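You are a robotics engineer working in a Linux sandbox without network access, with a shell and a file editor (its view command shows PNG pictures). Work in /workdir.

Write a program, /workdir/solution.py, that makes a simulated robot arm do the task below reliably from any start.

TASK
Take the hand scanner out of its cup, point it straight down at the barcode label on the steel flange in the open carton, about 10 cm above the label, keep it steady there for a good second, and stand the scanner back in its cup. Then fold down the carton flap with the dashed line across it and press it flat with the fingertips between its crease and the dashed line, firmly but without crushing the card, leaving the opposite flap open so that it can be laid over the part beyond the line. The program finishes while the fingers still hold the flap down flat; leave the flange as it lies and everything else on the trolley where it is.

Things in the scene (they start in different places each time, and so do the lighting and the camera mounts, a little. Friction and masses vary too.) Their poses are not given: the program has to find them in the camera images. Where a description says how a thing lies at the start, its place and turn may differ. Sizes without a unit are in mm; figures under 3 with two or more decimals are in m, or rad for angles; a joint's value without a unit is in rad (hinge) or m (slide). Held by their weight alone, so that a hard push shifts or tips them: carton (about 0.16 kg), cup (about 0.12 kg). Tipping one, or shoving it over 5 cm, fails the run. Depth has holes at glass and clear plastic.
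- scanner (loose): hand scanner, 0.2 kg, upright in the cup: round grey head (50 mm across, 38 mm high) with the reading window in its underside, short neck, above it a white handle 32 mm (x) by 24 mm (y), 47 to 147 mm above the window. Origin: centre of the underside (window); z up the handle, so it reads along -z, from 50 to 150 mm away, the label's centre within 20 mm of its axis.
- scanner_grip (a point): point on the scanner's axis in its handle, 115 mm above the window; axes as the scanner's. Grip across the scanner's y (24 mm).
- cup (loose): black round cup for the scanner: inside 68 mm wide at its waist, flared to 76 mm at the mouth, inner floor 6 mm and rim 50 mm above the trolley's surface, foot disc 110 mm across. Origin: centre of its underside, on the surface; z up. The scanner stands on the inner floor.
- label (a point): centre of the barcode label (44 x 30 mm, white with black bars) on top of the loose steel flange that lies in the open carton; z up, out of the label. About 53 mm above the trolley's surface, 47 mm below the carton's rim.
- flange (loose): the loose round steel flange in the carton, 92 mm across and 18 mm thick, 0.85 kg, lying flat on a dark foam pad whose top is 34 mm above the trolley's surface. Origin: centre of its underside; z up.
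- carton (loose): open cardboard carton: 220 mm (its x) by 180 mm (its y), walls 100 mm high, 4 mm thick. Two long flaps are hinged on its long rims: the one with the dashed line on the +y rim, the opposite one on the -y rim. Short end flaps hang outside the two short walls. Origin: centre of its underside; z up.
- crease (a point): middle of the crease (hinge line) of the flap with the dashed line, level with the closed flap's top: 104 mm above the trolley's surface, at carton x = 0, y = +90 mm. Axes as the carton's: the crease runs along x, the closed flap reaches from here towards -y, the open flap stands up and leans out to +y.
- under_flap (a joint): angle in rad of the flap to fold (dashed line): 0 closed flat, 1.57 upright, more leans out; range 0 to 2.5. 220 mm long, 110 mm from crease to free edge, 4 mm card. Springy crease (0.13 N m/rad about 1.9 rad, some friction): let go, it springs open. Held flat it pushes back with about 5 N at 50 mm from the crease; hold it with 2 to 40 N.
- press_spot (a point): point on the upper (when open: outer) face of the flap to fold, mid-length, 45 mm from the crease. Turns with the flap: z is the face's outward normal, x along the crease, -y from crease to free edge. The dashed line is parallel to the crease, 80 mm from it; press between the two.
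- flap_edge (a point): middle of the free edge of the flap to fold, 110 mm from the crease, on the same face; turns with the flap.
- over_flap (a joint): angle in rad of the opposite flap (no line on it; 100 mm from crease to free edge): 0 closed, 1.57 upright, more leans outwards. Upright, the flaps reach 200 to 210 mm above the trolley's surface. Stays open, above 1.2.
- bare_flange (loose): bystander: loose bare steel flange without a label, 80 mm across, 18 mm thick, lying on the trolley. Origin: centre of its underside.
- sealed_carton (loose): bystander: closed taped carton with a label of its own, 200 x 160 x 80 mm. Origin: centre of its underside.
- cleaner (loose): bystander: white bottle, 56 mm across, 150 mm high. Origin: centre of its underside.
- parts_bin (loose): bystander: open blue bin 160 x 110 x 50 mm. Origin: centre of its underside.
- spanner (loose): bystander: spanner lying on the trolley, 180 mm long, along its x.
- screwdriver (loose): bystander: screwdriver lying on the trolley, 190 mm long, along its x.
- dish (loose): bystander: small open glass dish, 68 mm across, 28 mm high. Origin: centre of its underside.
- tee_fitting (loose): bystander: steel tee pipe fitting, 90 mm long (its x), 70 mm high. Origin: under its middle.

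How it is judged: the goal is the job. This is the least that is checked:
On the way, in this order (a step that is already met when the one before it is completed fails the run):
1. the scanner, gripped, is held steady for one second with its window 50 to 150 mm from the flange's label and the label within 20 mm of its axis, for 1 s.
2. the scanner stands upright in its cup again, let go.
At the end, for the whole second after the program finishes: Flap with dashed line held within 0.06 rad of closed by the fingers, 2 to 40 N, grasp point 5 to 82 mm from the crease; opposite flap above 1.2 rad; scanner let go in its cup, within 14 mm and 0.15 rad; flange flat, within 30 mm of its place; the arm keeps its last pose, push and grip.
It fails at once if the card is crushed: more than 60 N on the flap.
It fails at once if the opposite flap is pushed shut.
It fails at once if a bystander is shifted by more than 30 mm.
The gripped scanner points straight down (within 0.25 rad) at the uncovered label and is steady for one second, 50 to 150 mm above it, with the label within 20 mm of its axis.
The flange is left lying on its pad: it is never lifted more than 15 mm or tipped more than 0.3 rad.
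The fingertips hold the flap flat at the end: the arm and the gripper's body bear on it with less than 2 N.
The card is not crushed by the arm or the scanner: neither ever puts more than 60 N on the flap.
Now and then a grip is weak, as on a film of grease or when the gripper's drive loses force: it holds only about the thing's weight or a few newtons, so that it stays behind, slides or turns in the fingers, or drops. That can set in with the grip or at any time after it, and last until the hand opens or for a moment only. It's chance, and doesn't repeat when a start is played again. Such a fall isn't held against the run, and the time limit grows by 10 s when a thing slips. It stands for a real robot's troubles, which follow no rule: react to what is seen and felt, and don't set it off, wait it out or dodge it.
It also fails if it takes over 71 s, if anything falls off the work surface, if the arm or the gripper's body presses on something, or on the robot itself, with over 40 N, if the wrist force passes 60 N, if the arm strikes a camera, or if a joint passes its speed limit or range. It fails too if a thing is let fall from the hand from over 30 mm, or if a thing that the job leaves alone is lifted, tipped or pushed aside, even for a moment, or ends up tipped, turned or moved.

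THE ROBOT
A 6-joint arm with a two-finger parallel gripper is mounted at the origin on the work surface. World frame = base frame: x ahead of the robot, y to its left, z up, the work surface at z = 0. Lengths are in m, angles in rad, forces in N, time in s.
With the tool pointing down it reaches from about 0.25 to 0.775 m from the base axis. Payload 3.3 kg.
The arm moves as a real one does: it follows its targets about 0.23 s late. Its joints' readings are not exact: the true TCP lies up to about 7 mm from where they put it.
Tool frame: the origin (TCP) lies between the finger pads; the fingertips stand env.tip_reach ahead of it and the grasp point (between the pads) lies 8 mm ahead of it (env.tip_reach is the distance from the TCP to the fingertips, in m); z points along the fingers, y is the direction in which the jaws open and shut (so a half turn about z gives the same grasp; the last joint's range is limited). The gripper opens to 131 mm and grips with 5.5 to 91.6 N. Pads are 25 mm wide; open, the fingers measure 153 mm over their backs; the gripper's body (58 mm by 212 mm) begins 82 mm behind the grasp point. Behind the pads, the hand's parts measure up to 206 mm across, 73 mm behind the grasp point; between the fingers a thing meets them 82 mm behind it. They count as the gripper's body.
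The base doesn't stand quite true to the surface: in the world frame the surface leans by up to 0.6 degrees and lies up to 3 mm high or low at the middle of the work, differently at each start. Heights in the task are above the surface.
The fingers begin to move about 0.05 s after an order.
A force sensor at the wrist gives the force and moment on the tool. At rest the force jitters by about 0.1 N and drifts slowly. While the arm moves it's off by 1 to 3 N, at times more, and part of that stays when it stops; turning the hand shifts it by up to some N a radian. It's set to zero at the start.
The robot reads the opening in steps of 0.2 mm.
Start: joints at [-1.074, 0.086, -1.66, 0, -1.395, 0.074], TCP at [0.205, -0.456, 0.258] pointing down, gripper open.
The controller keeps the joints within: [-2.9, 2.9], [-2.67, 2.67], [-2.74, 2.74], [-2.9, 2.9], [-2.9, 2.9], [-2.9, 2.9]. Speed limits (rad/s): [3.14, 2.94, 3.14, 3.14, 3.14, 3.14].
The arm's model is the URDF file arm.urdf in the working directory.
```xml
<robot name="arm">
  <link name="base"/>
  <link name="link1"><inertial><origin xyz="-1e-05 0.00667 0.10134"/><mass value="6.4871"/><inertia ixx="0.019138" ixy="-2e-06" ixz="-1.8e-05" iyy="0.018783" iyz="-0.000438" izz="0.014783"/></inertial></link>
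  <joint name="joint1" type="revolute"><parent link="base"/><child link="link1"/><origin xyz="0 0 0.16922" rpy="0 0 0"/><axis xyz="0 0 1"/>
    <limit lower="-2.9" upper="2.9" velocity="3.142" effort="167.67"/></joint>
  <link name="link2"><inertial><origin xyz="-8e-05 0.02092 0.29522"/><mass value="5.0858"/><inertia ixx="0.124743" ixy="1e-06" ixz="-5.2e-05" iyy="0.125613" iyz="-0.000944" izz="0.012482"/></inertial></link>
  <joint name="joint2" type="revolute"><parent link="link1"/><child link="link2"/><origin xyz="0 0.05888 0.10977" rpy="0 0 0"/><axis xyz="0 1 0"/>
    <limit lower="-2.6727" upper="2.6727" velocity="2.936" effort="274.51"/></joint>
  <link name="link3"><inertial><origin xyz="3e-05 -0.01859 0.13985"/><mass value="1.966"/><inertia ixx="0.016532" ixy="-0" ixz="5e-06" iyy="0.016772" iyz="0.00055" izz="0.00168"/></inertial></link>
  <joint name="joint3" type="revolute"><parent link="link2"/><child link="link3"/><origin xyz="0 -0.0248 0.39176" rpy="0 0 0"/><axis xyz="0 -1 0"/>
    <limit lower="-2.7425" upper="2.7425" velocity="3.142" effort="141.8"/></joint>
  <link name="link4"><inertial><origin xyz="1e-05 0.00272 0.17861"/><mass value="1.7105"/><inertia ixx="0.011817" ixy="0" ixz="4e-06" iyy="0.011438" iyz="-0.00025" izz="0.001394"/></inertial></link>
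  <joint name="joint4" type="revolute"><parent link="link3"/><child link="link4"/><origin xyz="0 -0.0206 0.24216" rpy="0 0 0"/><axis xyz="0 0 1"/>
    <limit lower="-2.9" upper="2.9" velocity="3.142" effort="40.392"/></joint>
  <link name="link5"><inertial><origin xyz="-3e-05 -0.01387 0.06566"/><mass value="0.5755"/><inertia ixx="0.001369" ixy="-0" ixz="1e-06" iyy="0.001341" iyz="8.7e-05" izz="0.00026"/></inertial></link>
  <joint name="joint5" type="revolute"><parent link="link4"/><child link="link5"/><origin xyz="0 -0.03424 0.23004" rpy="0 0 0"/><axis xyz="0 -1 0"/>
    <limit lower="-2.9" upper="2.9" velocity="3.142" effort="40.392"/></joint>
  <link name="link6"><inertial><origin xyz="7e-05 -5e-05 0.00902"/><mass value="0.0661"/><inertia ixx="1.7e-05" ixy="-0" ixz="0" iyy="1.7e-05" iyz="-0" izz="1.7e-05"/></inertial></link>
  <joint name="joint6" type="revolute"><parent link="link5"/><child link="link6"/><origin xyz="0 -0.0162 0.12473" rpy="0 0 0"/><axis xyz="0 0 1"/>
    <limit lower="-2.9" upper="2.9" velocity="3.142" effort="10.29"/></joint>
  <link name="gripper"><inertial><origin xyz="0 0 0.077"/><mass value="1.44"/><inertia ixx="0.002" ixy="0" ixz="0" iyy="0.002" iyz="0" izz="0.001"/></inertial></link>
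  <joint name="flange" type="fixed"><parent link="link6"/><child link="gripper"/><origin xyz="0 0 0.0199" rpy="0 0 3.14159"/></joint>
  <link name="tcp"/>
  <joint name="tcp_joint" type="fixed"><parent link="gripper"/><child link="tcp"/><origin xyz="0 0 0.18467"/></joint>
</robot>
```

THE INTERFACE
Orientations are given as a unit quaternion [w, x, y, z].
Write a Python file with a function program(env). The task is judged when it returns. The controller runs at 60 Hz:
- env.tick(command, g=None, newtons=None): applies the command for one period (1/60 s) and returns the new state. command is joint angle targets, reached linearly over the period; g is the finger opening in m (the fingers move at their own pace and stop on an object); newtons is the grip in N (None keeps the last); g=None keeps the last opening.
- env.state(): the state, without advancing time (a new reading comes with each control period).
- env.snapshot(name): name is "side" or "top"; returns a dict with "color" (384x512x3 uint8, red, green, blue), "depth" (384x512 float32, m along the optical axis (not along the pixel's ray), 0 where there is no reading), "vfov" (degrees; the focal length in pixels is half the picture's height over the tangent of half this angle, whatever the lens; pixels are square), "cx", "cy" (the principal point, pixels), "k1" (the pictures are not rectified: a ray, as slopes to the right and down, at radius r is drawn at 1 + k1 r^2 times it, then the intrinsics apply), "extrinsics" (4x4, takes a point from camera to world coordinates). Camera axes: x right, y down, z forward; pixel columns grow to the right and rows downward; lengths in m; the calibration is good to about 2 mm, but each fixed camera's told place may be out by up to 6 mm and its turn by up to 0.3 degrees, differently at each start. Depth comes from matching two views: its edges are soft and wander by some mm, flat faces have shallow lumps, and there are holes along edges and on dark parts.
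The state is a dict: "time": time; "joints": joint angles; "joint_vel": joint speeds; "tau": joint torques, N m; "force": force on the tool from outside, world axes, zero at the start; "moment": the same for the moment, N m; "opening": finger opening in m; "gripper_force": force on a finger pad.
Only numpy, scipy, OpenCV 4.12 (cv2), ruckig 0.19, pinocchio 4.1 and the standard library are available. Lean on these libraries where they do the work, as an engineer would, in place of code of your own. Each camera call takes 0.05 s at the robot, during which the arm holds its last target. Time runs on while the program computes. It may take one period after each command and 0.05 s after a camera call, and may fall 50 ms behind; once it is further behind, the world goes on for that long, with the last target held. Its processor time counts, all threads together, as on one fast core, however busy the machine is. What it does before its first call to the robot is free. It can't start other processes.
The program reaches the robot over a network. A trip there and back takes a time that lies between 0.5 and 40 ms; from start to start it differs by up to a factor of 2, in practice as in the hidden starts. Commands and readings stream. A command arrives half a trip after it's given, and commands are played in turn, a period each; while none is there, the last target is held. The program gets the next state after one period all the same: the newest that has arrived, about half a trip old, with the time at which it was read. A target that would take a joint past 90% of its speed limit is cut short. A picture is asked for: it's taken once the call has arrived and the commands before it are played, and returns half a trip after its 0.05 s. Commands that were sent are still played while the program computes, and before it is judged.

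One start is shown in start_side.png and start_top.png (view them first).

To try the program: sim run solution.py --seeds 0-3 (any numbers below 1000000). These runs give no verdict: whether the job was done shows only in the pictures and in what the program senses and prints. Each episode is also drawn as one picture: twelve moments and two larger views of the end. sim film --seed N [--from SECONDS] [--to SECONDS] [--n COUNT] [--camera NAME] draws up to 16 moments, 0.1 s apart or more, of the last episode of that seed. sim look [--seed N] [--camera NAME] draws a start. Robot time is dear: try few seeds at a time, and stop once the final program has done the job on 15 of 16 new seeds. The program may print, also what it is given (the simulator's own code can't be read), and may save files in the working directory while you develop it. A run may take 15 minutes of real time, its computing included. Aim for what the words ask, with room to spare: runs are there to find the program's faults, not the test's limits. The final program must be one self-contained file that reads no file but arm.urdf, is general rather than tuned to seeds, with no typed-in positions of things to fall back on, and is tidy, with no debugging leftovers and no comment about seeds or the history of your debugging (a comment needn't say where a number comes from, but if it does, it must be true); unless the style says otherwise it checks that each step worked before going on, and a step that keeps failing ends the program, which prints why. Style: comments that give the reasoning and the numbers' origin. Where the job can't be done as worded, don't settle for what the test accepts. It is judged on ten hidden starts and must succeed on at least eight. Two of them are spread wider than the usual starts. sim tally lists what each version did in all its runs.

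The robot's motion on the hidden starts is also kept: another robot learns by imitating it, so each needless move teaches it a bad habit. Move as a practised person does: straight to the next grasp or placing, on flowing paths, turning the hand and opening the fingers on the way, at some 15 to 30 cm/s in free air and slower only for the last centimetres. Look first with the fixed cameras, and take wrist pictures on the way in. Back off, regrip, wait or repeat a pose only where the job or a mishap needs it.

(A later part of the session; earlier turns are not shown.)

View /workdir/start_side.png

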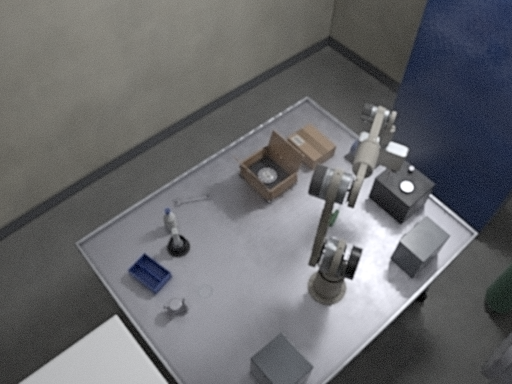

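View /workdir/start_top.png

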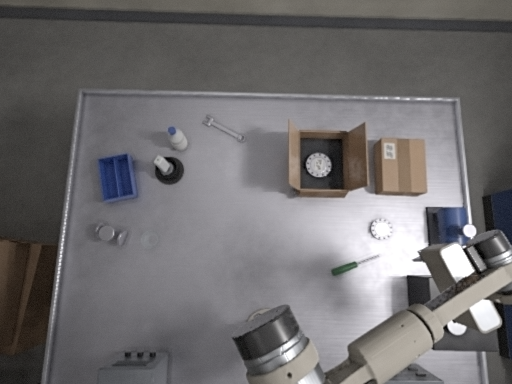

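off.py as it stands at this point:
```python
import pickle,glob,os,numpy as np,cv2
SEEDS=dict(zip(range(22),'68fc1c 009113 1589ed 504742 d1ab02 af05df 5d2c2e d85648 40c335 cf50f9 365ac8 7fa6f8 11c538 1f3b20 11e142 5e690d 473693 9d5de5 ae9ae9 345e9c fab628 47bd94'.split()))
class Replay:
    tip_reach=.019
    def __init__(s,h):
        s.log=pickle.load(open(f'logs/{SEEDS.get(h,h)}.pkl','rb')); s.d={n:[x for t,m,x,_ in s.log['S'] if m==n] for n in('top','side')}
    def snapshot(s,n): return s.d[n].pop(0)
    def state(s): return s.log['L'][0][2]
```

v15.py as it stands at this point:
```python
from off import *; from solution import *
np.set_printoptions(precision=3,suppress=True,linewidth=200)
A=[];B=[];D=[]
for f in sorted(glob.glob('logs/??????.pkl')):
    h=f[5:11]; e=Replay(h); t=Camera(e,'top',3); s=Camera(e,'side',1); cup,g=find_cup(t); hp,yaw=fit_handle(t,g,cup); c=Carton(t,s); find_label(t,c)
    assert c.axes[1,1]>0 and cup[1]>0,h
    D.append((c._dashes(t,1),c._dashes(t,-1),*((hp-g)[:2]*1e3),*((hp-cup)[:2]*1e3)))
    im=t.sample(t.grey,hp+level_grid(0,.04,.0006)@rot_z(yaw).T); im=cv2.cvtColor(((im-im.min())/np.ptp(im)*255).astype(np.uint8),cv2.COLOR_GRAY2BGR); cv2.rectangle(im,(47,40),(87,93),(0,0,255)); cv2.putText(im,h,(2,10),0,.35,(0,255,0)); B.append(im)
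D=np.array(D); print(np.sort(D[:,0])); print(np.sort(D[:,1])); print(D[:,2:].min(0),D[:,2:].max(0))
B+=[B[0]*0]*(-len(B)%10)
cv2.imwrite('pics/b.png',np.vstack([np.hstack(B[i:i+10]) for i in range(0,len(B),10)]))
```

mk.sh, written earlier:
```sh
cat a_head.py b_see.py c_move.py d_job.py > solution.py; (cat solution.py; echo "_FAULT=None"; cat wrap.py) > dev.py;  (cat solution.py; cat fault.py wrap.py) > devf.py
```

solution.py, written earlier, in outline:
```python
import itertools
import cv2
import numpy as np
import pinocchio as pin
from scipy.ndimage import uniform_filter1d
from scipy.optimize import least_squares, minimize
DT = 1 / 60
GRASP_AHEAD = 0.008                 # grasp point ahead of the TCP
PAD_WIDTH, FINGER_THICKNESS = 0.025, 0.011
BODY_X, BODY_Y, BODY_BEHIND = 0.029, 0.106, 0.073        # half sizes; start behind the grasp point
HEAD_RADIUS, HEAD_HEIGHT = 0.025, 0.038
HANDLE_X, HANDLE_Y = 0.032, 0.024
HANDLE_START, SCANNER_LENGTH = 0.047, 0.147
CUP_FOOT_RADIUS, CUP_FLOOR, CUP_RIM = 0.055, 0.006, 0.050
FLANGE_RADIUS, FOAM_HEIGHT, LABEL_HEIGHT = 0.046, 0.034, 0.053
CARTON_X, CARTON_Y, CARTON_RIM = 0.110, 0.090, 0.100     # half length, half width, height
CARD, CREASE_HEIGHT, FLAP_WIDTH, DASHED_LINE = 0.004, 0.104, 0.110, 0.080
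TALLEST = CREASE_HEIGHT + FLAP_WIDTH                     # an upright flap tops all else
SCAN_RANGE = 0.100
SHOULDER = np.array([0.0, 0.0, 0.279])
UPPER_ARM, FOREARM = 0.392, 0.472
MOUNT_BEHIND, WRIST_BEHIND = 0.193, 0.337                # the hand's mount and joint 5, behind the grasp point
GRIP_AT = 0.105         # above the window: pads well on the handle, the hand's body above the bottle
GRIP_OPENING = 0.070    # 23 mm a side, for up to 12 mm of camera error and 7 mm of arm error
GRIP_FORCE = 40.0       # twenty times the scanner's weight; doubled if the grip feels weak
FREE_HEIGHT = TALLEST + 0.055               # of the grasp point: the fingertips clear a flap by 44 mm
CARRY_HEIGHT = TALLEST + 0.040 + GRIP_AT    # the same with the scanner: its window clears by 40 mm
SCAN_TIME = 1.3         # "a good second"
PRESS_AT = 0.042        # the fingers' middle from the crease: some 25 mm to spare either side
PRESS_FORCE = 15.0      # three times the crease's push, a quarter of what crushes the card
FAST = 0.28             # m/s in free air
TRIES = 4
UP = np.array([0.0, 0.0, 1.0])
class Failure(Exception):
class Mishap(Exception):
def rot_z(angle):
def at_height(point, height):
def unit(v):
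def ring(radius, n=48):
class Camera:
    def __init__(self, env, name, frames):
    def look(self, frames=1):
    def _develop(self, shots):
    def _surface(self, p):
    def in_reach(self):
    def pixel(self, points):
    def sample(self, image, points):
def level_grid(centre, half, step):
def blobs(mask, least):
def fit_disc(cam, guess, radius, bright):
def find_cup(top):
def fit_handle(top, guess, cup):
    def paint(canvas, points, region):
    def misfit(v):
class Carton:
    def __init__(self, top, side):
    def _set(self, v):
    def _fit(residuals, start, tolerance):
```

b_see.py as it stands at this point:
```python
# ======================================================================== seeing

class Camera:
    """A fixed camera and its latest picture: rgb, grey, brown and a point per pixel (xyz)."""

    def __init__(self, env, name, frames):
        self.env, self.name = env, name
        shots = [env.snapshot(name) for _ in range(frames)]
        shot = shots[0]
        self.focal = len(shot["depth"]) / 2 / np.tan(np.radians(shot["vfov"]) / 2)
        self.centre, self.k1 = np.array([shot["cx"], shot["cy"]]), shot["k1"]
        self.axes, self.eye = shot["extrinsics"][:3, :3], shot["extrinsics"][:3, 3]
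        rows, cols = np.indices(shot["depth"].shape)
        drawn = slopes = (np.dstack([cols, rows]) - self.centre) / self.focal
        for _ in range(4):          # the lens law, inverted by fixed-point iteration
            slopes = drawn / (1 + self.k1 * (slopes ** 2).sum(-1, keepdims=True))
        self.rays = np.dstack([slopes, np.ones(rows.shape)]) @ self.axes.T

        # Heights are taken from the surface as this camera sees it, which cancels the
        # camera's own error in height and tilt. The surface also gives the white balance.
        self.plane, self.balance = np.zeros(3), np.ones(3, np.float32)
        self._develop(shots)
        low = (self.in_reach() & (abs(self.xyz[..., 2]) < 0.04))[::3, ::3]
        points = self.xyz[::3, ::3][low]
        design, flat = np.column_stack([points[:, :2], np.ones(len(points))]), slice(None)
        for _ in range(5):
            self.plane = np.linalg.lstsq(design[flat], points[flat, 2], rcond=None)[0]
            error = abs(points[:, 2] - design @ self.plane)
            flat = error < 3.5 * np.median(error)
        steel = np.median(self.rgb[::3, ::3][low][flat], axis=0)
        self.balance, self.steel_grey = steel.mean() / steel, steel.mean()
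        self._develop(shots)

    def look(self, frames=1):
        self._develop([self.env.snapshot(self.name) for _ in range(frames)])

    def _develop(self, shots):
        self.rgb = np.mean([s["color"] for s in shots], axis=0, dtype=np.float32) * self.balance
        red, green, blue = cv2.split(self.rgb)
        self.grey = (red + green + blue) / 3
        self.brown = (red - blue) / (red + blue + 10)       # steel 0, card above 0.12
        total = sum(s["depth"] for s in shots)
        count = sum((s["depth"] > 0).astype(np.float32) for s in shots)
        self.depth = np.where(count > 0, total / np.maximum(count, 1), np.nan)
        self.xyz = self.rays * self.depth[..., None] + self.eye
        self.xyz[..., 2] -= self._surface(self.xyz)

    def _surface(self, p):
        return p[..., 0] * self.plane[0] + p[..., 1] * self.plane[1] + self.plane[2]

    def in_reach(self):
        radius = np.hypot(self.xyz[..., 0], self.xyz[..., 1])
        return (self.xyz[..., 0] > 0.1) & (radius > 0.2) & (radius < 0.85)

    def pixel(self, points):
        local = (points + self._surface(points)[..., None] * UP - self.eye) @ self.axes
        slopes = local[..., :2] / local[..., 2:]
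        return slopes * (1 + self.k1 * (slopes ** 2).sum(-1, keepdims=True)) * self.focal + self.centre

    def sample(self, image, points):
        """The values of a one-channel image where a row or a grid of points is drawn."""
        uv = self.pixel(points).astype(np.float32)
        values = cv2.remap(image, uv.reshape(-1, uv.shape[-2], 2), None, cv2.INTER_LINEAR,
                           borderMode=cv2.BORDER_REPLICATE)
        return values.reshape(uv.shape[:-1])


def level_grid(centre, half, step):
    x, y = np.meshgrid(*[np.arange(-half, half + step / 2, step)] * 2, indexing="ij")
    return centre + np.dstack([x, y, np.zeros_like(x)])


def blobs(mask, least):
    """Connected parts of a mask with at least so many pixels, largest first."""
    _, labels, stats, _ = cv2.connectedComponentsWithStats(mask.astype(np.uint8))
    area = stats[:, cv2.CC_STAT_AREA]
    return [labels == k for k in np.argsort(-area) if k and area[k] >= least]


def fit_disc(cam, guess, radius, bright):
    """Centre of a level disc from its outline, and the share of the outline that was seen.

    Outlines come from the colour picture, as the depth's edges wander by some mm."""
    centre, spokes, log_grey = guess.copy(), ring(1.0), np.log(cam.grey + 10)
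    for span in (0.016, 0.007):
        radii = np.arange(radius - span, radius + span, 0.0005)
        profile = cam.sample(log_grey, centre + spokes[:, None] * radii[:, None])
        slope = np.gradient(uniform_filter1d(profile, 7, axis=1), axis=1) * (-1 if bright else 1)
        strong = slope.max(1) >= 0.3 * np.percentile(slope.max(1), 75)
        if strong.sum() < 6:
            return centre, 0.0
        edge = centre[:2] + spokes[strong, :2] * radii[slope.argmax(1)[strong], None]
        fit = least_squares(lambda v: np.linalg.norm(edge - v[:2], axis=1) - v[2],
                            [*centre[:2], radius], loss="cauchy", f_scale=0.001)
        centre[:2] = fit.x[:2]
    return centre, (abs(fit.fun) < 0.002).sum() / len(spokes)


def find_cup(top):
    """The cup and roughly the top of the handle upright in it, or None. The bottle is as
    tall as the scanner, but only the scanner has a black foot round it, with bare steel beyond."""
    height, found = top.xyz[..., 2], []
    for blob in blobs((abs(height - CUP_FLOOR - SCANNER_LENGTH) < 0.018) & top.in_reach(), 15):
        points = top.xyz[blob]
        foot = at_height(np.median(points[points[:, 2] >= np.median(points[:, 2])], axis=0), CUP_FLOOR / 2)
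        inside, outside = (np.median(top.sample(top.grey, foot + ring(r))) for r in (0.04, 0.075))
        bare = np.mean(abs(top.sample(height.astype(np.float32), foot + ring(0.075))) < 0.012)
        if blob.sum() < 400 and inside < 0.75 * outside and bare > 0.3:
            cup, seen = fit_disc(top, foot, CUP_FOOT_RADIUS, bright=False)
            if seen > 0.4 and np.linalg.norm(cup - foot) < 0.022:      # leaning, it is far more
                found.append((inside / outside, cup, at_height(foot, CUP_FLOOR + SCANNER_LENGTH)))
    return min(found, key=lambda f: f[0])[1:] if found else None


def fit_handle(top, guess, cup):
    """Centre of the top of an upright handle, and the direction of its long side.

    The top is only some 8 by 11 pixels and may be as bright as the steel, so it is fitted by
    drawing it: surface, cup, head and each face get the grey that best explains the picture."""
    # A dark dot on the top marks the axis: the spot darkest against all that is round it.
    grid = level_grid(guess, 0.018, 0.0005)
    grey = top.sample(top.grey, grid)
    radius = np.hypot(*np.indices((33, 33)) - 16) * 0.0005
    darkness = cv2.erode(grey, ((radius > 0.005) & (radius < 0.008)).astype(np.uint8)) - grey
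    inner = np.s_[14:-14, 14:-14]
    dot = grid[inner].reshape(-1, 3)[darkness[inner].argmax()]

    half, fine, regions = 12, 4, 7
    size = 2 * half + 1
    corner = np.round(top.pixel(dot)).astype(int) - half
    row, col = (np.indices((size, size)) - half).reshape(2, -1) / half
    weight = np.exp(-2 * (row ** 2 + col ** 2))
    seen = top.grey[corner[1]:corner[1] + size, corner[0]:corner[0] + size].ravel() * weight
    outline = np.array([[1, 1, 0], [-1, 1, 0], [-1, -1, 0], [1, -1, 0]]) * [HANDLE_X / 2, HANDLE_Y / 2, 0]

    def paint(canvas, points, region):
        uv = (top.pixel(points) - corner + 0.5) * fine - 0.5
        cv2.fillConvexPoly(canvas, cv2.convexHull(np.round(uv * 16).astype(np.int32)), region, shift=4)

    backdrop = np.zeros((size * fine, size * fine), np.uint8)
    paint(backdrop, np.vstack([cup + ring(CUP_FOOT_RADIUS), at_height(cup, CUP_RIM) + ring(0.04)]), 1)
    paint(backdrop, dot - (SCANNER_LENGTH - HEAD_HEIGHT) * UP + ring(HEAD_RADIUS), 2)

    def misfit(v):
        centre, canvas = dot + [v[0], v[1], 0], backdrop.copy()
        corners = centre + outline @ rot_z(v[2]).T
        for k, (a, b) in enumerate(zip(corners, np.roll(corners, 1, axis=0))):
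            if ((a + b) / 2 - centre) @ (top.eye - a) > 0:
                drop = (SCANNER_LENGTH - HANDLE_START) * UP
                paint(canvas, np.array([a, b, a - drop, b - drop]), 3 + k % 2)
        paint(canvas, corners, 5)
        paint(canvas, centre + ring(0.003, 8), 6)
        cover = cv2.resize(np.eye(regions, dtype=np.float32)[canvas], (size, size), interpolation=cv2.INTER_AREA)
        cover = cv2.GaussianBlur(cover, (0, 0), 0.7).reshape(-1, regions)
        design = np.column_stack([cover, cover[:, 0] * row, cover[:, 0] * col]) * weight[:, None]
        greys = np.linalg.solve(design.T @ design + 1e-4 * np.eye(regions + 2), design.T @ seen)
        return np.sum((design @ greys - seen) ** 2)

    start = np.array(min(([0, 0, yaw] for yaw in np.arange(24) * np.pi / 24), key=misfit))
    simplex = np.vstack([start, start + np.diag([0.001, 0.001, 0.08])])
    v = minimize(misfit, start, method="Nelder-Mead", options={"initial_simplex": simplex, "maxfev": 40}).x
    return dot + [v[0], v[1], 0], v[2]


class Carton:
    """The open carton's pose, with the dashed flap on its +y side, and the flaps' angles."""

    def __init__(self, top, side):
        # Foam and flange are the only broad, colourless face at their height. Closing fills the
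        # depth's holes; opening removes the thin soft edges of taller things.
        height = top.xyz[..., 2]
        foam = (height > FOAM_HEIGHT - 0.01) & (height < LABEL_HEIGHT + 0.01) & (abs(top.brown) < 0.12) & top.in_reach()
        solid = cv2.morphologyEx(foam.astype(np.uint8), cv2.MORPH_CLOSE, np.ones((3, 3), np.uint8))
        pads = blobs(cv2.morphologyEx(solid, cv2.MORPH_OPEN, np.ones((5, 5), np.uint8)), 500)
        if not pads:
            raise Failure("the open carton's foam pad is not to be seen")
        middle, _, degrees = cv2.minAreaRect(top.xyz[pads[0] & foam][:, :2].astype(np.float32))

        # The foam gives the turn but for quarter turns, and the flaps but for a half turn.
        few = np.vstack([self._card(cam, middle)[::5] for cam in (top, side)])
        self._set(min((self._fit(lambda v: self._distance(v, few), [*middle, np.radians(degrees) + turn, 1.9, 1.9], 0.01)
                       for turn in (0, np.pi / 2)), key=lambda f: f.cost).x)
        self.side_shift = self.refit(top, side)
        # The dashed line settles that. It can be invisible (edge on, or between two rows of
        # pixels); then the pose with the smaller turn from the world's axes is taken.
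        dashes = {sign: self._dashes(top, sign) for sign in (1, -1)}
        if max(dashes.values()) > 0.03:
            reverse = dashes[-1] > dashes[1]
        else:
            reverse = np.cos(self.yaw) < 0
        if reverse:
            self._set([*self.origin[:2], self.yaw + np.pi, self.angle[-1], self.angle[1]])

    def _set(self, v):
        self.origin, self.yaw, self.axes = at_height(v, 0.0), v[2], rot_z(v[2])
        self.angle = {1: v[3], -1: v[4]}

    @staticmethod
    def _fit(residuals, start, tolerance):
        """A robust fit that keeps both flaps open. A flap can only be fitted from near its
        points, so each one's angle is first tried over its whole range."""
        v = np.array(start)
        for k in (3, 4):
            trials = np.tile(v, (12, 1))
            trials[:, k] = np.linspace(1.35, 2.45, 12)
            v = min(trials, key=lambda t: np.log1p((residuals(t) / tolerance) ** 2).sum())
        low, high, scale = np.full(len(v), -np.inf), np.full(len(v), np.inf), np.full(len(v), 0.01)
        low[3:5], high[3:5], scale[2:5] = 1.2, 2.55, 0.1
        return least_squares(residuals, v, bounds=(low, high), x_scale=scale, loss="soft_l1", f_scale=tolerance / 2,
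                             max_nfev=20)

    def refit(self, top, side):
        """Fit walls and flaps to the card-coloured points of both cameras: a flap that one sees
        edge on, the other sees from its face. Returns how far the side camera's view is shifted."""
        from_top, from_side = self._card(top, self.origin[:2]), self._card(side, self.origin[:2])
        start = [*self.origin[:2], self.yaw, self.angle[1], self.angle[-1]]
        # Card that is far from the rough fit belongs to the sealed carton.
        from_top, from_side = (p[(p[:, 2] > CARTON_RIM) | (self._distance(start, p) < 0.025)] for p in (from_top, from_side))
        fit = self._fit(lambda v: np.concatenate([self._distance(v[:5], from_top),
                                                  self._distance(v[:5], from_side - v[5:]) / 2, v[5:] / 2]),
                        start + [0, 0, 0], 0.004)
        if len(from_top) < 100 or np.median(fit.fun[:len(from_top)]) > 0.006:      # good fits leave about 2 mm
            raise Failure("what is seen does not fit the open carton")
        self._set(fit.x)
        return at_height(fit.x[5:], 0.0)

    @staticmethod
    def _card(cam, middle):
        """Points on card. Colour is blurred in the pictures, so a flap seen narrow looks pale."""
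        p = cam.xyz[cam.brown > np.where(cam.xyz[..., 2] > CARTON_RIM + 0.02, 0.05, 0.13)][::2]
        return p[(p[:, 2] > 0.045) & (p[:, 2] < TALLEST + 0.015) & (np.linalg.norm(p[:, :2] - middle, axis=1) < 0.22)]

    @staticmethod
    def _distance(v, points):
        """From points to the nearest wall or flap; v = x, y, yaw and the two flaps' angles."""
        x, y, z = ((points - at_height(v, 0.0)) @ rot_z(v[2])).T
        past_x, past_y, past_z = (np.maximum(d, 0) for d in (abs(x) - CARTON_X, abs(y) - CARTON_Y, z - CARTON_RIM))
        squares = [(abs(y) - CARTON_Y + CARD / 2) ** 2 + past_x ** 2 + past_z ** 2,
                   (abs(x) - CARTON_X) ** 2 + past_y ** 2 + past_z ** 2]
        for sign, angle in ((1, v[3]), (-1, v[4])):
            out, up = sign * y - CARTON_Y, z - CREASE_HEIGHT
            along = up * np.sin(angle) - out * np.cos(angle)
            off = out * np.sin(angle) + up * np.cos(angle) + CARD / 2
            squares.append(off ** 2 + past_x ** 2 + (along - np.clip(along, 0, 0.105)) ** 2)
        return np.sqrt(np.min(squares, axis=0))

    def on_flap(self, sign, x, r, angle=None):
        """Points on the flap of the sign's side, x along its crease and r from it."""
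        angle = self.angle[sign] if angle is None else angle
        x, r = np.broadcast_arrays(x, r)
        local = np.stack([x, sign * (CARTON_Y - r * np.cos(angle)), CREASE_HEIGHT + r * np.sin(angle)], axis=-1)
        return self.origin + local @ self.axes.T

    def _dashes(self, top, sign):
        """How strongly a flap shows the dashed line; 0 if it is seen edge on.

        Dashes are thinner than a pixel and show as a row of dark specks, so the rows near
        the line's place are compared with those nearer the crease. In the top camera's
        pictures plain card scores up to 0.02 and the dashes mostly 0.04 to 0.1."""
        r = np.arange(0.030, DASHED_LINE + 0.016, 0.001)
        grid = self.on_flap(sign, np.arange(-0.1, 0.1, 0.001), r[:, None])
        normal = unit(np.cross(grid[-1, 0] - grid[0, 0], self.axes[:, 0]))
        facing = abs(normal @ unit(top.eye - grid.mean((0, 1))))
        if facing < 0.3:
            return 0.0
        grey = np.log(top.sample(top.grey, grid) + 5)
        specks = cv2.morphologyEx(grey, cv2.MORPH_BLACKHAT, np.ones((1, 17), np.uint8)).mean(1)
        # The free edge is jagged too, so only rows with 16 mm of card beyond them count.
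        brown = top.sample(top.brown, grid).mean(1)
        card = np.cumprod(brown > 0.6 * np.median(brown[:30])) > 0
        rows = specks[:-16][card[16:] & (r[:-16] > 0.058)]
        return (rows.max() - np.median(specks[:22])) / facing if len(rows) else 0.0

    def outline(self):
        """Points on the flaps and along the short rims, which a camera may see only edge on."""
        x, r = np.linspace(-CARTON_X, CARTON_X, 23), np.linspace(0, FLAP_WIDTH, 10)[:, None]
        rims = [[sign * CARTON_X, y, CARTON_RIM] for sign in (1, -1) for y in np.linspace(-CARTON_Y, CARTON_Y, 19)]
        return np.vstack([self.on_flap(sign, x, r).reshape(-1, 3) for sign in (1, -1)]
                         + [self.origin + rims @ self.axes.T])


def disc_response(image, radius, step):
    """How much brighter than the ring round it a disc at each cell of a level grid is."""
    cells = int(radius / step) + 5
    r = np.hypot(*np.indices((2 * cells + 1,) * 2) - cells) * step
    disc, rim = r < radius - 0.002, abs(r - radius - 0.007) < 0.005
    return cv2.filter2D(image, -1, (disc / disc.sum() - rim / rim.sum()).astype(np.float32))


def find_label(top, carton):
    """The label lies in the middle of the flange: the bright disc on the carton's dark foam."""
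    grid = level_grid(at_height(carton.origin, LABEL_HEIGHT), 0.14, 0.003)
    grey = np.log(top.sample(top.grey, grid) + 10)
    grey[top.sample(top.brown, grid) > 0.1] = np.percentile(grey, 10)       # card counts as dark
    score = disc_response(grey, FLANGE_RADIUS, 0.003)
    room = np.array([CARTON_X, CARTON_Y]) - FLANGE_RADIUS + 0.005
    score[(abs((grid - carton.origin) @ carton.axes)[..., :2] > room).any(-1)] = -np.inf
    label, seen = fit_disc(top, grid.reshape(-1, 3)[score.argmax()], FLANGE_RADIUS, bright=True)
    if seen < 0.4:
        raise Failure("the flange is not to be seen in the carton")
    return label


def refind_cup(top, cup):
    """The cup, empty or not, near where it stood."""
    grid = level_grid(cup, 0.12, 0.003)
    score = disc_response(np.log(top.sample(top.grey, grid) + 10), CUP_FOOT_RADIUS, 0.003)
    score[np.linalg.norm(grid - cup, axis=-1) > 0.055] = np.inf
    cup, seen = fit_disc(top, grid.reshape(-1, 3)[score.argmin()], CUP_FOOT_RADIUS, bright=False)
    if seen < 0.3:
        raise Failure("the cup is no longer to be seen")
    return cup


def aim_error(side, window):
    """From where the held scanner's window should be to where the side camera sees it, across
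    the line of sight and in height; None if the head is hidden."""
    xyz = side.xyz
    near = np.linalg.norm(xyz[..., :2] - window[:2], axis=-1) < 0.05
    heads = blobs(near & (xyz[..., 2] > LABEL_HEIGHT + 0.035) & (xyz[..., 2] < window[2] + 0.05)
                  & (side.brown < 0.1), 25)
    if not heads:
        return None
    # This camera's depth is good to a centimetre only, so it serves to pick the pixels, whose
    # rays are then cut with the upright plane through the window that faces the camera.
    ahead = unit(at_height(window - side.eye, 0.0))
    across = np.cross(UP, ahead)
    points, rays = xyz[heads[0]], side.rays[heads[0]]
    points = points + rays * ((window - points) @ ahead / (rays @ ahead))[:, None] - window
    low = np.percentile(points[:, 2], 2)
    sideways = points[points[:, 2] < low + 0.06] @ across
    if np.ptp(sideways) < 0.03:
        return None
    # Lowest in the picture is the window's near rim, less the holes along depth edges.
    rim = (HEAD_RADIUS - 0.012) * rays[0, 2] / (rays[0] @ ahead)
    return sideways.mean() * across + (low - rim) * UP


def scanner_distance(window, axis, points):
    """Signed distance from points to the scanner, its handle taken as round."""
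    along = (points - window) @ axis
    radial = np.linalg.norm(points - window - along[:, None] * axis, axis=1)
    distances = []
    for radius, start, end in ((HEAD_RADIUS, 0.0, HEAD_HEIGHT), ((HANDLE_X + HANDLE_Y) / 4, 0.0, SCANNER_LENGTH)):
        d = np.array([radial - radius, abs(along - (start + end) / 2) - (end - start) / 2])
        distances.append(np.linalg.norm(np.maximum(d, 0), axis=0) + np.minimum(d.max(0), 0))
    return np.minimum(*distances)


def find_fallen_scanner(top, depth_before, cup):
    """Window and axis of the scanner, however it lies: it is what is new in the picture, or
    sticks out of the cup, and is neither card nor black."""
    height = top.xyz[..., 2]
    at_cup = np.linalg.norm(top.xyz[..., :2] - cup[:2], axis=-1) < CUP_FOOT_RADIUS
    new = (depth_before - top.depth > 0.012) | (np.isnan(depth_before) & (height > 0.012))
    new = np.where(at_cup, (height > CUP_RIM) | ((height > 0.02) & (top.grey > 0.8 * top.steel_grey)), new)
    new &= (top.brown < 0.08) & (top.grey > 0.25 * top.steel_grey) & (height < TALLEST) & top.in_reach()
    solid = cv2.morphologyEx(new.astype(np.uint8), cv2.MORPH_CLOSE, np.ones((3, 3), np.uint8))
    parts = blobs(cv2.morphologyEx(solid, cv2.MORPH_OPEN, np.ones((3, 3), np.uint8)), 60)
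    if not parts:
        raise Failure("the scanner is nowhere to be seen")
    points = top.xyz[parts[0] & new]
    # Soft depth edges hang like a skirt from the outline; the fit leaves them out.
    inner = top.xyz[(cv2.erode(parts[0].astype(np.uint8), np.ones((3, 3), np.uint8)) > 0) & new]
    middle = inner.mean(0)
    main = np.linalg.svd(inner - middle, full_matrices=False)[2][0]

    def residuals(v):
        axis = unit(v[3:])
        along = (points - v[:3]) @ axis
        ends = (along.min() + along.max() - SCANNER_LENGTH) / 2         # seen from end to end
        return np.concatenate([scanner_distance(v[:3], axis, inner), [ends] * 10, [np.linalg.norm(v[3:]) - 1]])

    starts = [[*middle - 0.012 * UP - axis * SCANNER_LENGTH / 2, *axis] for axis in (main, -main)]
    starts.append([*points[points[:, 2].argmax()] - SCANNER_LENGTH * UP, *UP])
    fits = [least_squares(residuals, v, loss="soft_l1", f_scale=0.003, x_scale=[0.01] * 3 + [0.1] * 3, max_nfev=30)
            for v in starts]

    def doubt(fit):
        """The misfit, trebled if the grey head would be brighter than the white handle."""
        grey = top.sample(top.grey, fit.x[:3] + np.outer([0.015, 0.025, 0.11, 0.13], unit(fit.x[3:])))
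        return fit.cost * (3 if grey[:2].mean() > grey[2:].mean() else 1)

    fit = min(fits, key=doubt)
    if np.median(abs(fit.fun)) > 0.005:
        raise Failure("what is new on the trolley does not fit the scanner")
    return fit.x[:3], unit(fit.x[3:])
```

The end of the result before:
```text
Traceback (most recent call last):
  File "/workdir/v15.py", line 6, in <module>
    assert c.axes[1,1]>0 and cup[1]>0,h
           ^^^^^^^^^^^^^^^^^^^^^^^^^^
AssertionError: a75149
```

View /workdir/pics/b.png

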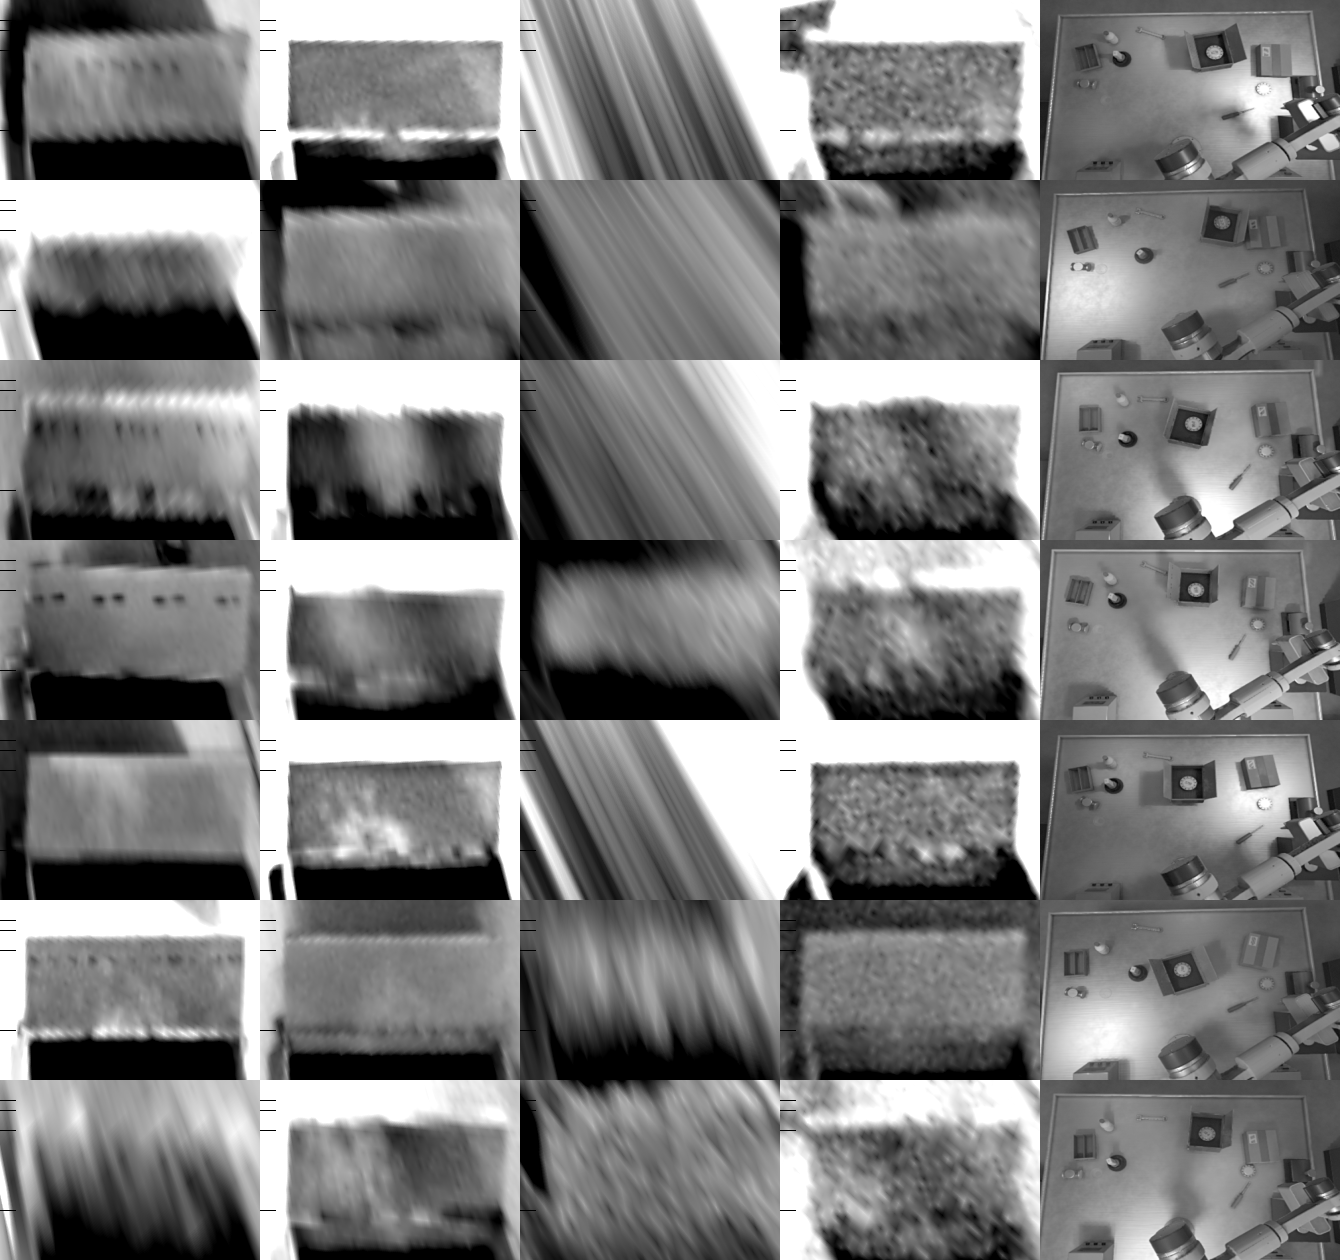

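```bash
cd /workdir; cat > v16.py <<'E'
from off import *; from solution import *
np.set_printoptions(precision=3,suppress=True,linewidth=200)
for f in sorted(glob.glob('logs/??????.pkl')):
    h=f[5:11]; top=Camera(Replay(h),'top',3); height=top.xyz[...,2]
    for blob in blobs((abs(height - CUP_FLOOR - SCANNER_LENGTH) < 0.018) & top.in_reach(), 15):
        points = top.xyz[blob]
        foot = at_height(np.median(points[points[:, 2] >= np.median(points[:, 2])], axis=0), CUP_FLOOR / 2)
        inside, outside = (np.median(top.sample(top.grey, foot + ring(r))) for r in (0.04, 0.075))
        bare = np.mean(abs(top.sample(height.astype(np.float32), foot + ring(0.075))) < 0.012)
        if inside<.75*outside and blob.sum()<400:
            cup, seen = fit_disc(top, foot, CUP_FOOT_RADIUS, bright=False)
            low=np.mean(top.sample(height.astype(np.float32), cup + ring(0.05))<.06)
            print(h,foot[:2],blob.sum(),'ratio %.2f bare %.2f seen %.2f off %.3f low %.2f ext %.3f'%(inside/outside,bare,seen,np.linalg.norm(cup-foot),low,np.ptp(points[:,:2],axis=0).max()))
E
python3 v16.py > c.txt; grep -e a75149 c.txt; echo; grep -e '-0\.' c.txt; echo; grep -v -e '-0\.' c.txt | awk '{for(i=NF-11;i<NF;i+=2){k=$i;v=$(i+1); if(!(k in mn)||v<mn[k])mn[k]=v; if(v>mx[k])mx[k]=v}}END{for(k in mn)print k,mn[k],mx[k]; print NR}'
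```

```text
a75149 [ 0.172 -0.505] 187 ratio 0.25 bare 0.60 seen 0.46 off 0.018 low 0.56 ext 0.099
a75149 [ 0.37  -0.645] 140 ratio 0.46 bare 0.25 seen 0.33 off 0.003 low 0.42 ext 0.049
a75149 [0.593 0.353] 43 ratio 0.33 bare 0.94 seen 0.79 off 0.004 low 0.85 ext 0.028

05145c [ 0.168 -0.516] 193 ratio 0.68 bare 0.60 seen 0.35 off 0.013 low 0.58 ext 0.078
05145c [ 0.513 -0.096] 182 ratio 0.57 bare 0.33 seen 0.27 off 0.018 low 0.54 ext 0.210
0feba5 [ 0.177 -0.509] 203 ratio 0.71 bare 0.60 seen 0.31 off 0.006 low 0.65 ext 0.073
0feba5 [ 0.358 -0.644] 134 ratio 0.71 bare 0.21 seen 0.23 off 0.013 low 0.38 ext 0.050
11c538 [ 0.171 -0.505] 189 ratio 0.74 bare 0.60 seen 0.33 off 0.015 low 0.54 ext 0.081
11c538 [ 0.354 -0.643] 109 ratio 0.41 bare 0.21 seen 0.33 off 0.014 low 0.40 ext 0.044
11e142 [ 0.362 -0.643] 124 ratio 0.63 bare 0.27 seen 0.35 off 0.009 low 0.42 ext 0.047
1f3b20 [ 0.169 -0.504] 155 ratio 0.53 bare 0.58 seen 0.46 off 0.018 low 0.58 ext 0.093
30bcb1 [ 0.361 -0.643] 121 ratio 0.71 bare 0.27 seen 0.25 off 0.016 low 0.48 ext 0.047
316537 [ 0.679 -0.182] 217 ratio 0.56 bare 0.12 seen 0.40 off 0.018 low 0.44 ext 0.223
316537 [ 0.167 -0.517] 207 ratio 0.67 bare 0.60 seen 0.33 off 0.007 low 0.62 ext 0.087
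345e9c [ 0.176 -0.502] 126 ratio 0.52 bare 0.60 seen 0.29 off 0.018 low 0.52 ext 0.072
345e9c [ 0.369 -0.644] 122 ratio 0.43 bare 0.23 seen 0.33 off 0.010 low 0.40 ext 0.061
365ac8 [ 0.166 -0.5  ] 134 ratio 0.70 bare 0.60 seen 0.56 off 0.011 low 0.62 ext 0.093
40c335 [ 0.162 -0.512] 239 ratio 0.55 bare 0.60 seen 0.46 off 0.006 low 0.65 ext 0.093
424f56 [ 0.153 -0.506] 259 ratio 0.62 bare 0.58 seen 0.33 off 0.014 low 0.54 ext 0.096
424f56 [ 0.357 -0.642] 133 ratio 0.72 bare 0.29 seen 0.31 off 0.003 low 0.44 ext 0.048
473693 [ 0.171 -0.509] 115 ratio 0.69 bare 0.54 seen 0.46 off 0.003 low 0.71 ext 0.072
473693 [ 0.353 -0.653] 113 ratio 0.51 bare 0.23 seen 0.23 off 0.016 low 0.44 ext 0.049
47bd94 [ 0.163 -0.503] 277 ratio 0.51 bare 0.60 seen 0.40 off 0.005 low 0.58 ext 0.098
47bd94 [ 0.364 -0.638] 137 ratio 0.74 bare 0.27 seen 0.23 off 0.006 low 0.44 ext 0.050
4ef196 [ 0.607 -0.183] 188 ratio 0.65 bare 0.25 seen 0.29 off 0.003 low 0.50 ext 0.221
5d2c2e [ 0.16 -0.51] 160 ratio 0.73 bare 0.62 seen 0.40 off 0.008 low 0.60 ext 0.090
5e690d [ 0.56  -0.209] 225 ratio 0.68 bare 0.31 seen 0.25 off 0.016 low 0.50 ext 0.213
5e690d [ 0.359 -0.641] 108 ratio 0.70 bare 0.25 seen 0.29 off 0.008 low 0.35 ext 0.051
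6c4f53 [ 0.579 -0.013] 269 ratio 0.73 bare 0.46 seen 0.23 off 0.003 low 0.56 ext 0.222
75a405 [ 0.36  -0.649] 121 ratio 0.74 bare 0.25 seen 0.27 off 0.014 low 0.44 ext 0.050
761aed [ 0.168 -0.506] 166 ratio 0.69 bare 0.58 seen 0.33 off 0.008 low 0.65 ext 0.078
761aed [ 0.435 -0.289] 19 ratio 0.67 bare 0.50 seen 0.38 off 0.011 low 0.44 ext 0.055
8b3cff [ 0.171 -0.508] 159 ratio 0.74 bare 0.60 seen 0.44 off 0.021 low 0.48 ext 0.069
98c9a4 [ 0.16  -0.507] 207 ratio 0.33 bare 0.62 seen 0.42 off 0.006 low 0.67 ext 0.089
98c9a4 [ 0.359 -0.644] 126 ratio 0.56 bare 0.27 seen 0.23 off 0.001 low 0.42 ext 0.050
9d5de5 [ 0.156 -0.506] 216 ratio 0.55 bare 0.60 seen 0.44 off 0.004 low 0.65 ext 0.094
a75149 [ 0.172 -0.505] 187 ratio 0.25 bare 0.60 seen 0.46 off 0.018 low 0.56 ext 0.099
a75149 [ 0.37  -0.645] 140 ratio 0.46 bare 0.25 seen 0.33 off 0.003 low 0.42 ext 0.049
a76d5f [ 0.354 -0.643] 111 ratio 0.74 bare 0.25 seen 0.23 off 0.015 low 0.40 ext 0.049
ac2c4e [ 0.365 -0.643] 104 ratio 0.75 bare 0.25 seen 0.27 off 0.017 low 0.44 ext 0.045
ae9ae9 [ 0.362 -0.639] 102 ratio 0.72 bare 0.27 seen 0.31 off 0.012 low 0.40 ext 0.051
af2818 [ 0.159 -0.521] 285 ratio 0.65 bare 0.62 seen 0.33 off 0.009 low 0.60 ext 0.097
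af2818 [ 0.494 -0.253] 273 ratio 0.59 bare 0.00 seen 0.35 off 0.014 low 0.46 ext 0.231
b0550e [ 0.544 -0.028] 155 ratio 0.74 bare 0.46 seen 0.25 off 0.026 low 0.69 ext 0.226
c1d9fe [ 0.161 -0.519] 221 ratio 0.45 bare 0.60 seen 0.42 off 0.012 low 0.71 ext 0.098
c1d9fe [ 0.357 -0.659] 126 ratio 0.64 bare 0.27 seen 0.19 off 0.003 low 0.35 ext 0.050
c61c93 [ 0.478 -0.188] 216 ratio 0.69 bare 0.29 seen 0.27 off 0.010 low 0.50 ext 0.222
c61c93 [ 0.367 -0.645] 104 ratio 0.69 bare 0.25 seen 0.29 off 0.019 low 0.42 ext 0.051
c61c93 [ 0.191 -0.503] 85 ratio 0.75 bare 0.48 seen 0.25 off 0.018 low 0.52 ext 0.054
e1c419 [ 0.154 -0.506] 219 ratio 0.69 bare 0.62 seen 0.44 off 0.013 low 0.54 ext 0.085
f3be7f [ 0.166 -0.509] 168 ratio 0.50 bare 0.62 seen 0.44 off 0.013 low 0.71 ext 0.074
f3be7f [ 0.348 -0.648] 131 ratio 0.54 bare 0.25 seen 0.21 off 0.014 low 0.40 ext 0.048
f6fde6 [ 0.644 -0.209] 283 ratio 0.46 bare 0.25 seen 0.40 off 0.010 low 0.46 ext 0.214
f6fde6 [ 0.162 -0.507] 214 ratio 0.52 bare 0.62 seen 0.31 off 0.017 low 0.54 ext 0.091
f6fde6 [ 0.354 -0.64 ] 127 ratio 0.64 bare 0.27 seen 0.29 off 0.006 low 0.40 ext 0.041
fab628 [ 0.168 -0.512] 200 ratio 0.73 bare 0.65 seen 0.48 off 0.004 low 0.67 ext 0.083
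fe2a19 [ 0.483 -0.118] 178 ratio 0.49 bare 0.35 seen 0.21 off 0.002 low 0.73 ext 0.215
fe2a19 [ 0.361 -0.639] 156 ratio 0.70 bare 0.27 seen 0.25 off 0.012 low 0.44 ext 0.050

ext 0.022 0.231
bare 0.40 1.00
low 0.69 1.00
seen 0.25 1.00
off 0.001 0.009
ratio 0.16 0.71
62
```

```bash
cd /workdir; python3 - <<'E'
def between(s,a,b,new):
    i=s.index(a); j=s.index(b,i); return s[:i]+new+s[j:]
s=open('b_see.py').read()
s=between(s,'def find_cup','def fit_handle','''def find_cup(top):
    """The cup and roughly the top of the handle upright in it, or None.

    The bottle and the trolley's fixtures are as tall as the scanner, but only the scanner has
    a small top with a round black foot below it, and bare steel beyond that."""
    height, found = top.xyz[..., 2].astype(np.float32), []
    for blob in blobs((abs(height - CUP_FLOOR - SCANNER_LENGTH) < 0.018) & top.in_reach(), 15):
        points = top.xyz[blob]
        foot = at_height(np.median(points[points[:, 2] >= np.median(points[:, 2])], axis=0), CUP_FLOOR / 2)
        inside, outside = (np.median(top.sample(top.grey, foot + ring(r))) for r in (0.04, 0.075))
        bare = np.mean(abs(top.sample(height, foot + ring(0.075))) < 0.012)
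        if np.ptp(points[:, :2], axis=0).max() < 0.06 and inside < 0.8 * outside and bare > 0.35:
            cup, seen = fit_disc(top, foot, CUP_FOOT_RADIUS, bright=False)
            if seen > 0.45 and np.linalg.norm(cup - foot) < 0.022:      # a leaning handle is much further off
                found.append((seen, cup, at_height(foot, CUP_FLOOR + SCANNER_LENGTH)))
    return max(found, key=lambda f: f[0])[1:] if found else None


''')
open('b_see.py','w').write(s)
E
sh mk.sh; grep -v -e '-0\.' c.txt | awk '$(NF-6)<0.7 || $NF>0.04'; OMP_NUM_THREADS=1 python3 v15.py
```

View /workdir/pics/b.png

```text
9a9e42 [0.501 0.029] 156 ratio 0.71 bare 0.40 seen 0.25 off 0.003 low 0.69 ext 0.225
c7a2bc [0.563 0.026] 190 ratio 0.44 bare 0.46 seen 0.27 off 0.008 low 0.71 ext 0.231
[-0.001  0.     0.     0.     0.     0.     0.     0.     0.     0.     0.     0.     0.     0.     0.     0.     0.     0.     0.     0.     0.     0.     0.     0.021  0.027  0.034  0.037  0.038
  0.039  0.039  0.039  0.04   0.04   0.04   0.042  0.045  0.047  0.05   0.05   0.051  0.051  0.052  0.054  0.055  0.058  0.06   0.061  0.061  0.063  0.063  0.064  0.068  0.069  0.076  0.078  0.082
  0.085  0.086  0.087  0.089]
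[-0.001 -0.001 -0.    -0.    -0.     0.     0.     0.     0.001  0.001  0.001  0.001  0.001  0.001  0.001  0.001  0.002  0.002  0.002  0.002  0.002  0.002  0.002  0.002  0.002  0.002  0.002  0.002
  0.002  0.002  0.002  0.002  0.002  0.003  0.003  0.003  0.003  0.003  0.003  0.003  0.003  0.003  0.003  0.003  0.003  0.004  0.004  0.004  0.004  0.004  0.005  0.005  0.005  0.005  0.006  0.007
  0.007  0.009  0.009  0.013]
[-2.137 -2.694 -4.977 -4.455] [6.319 6.353 5.588 2.843]
```

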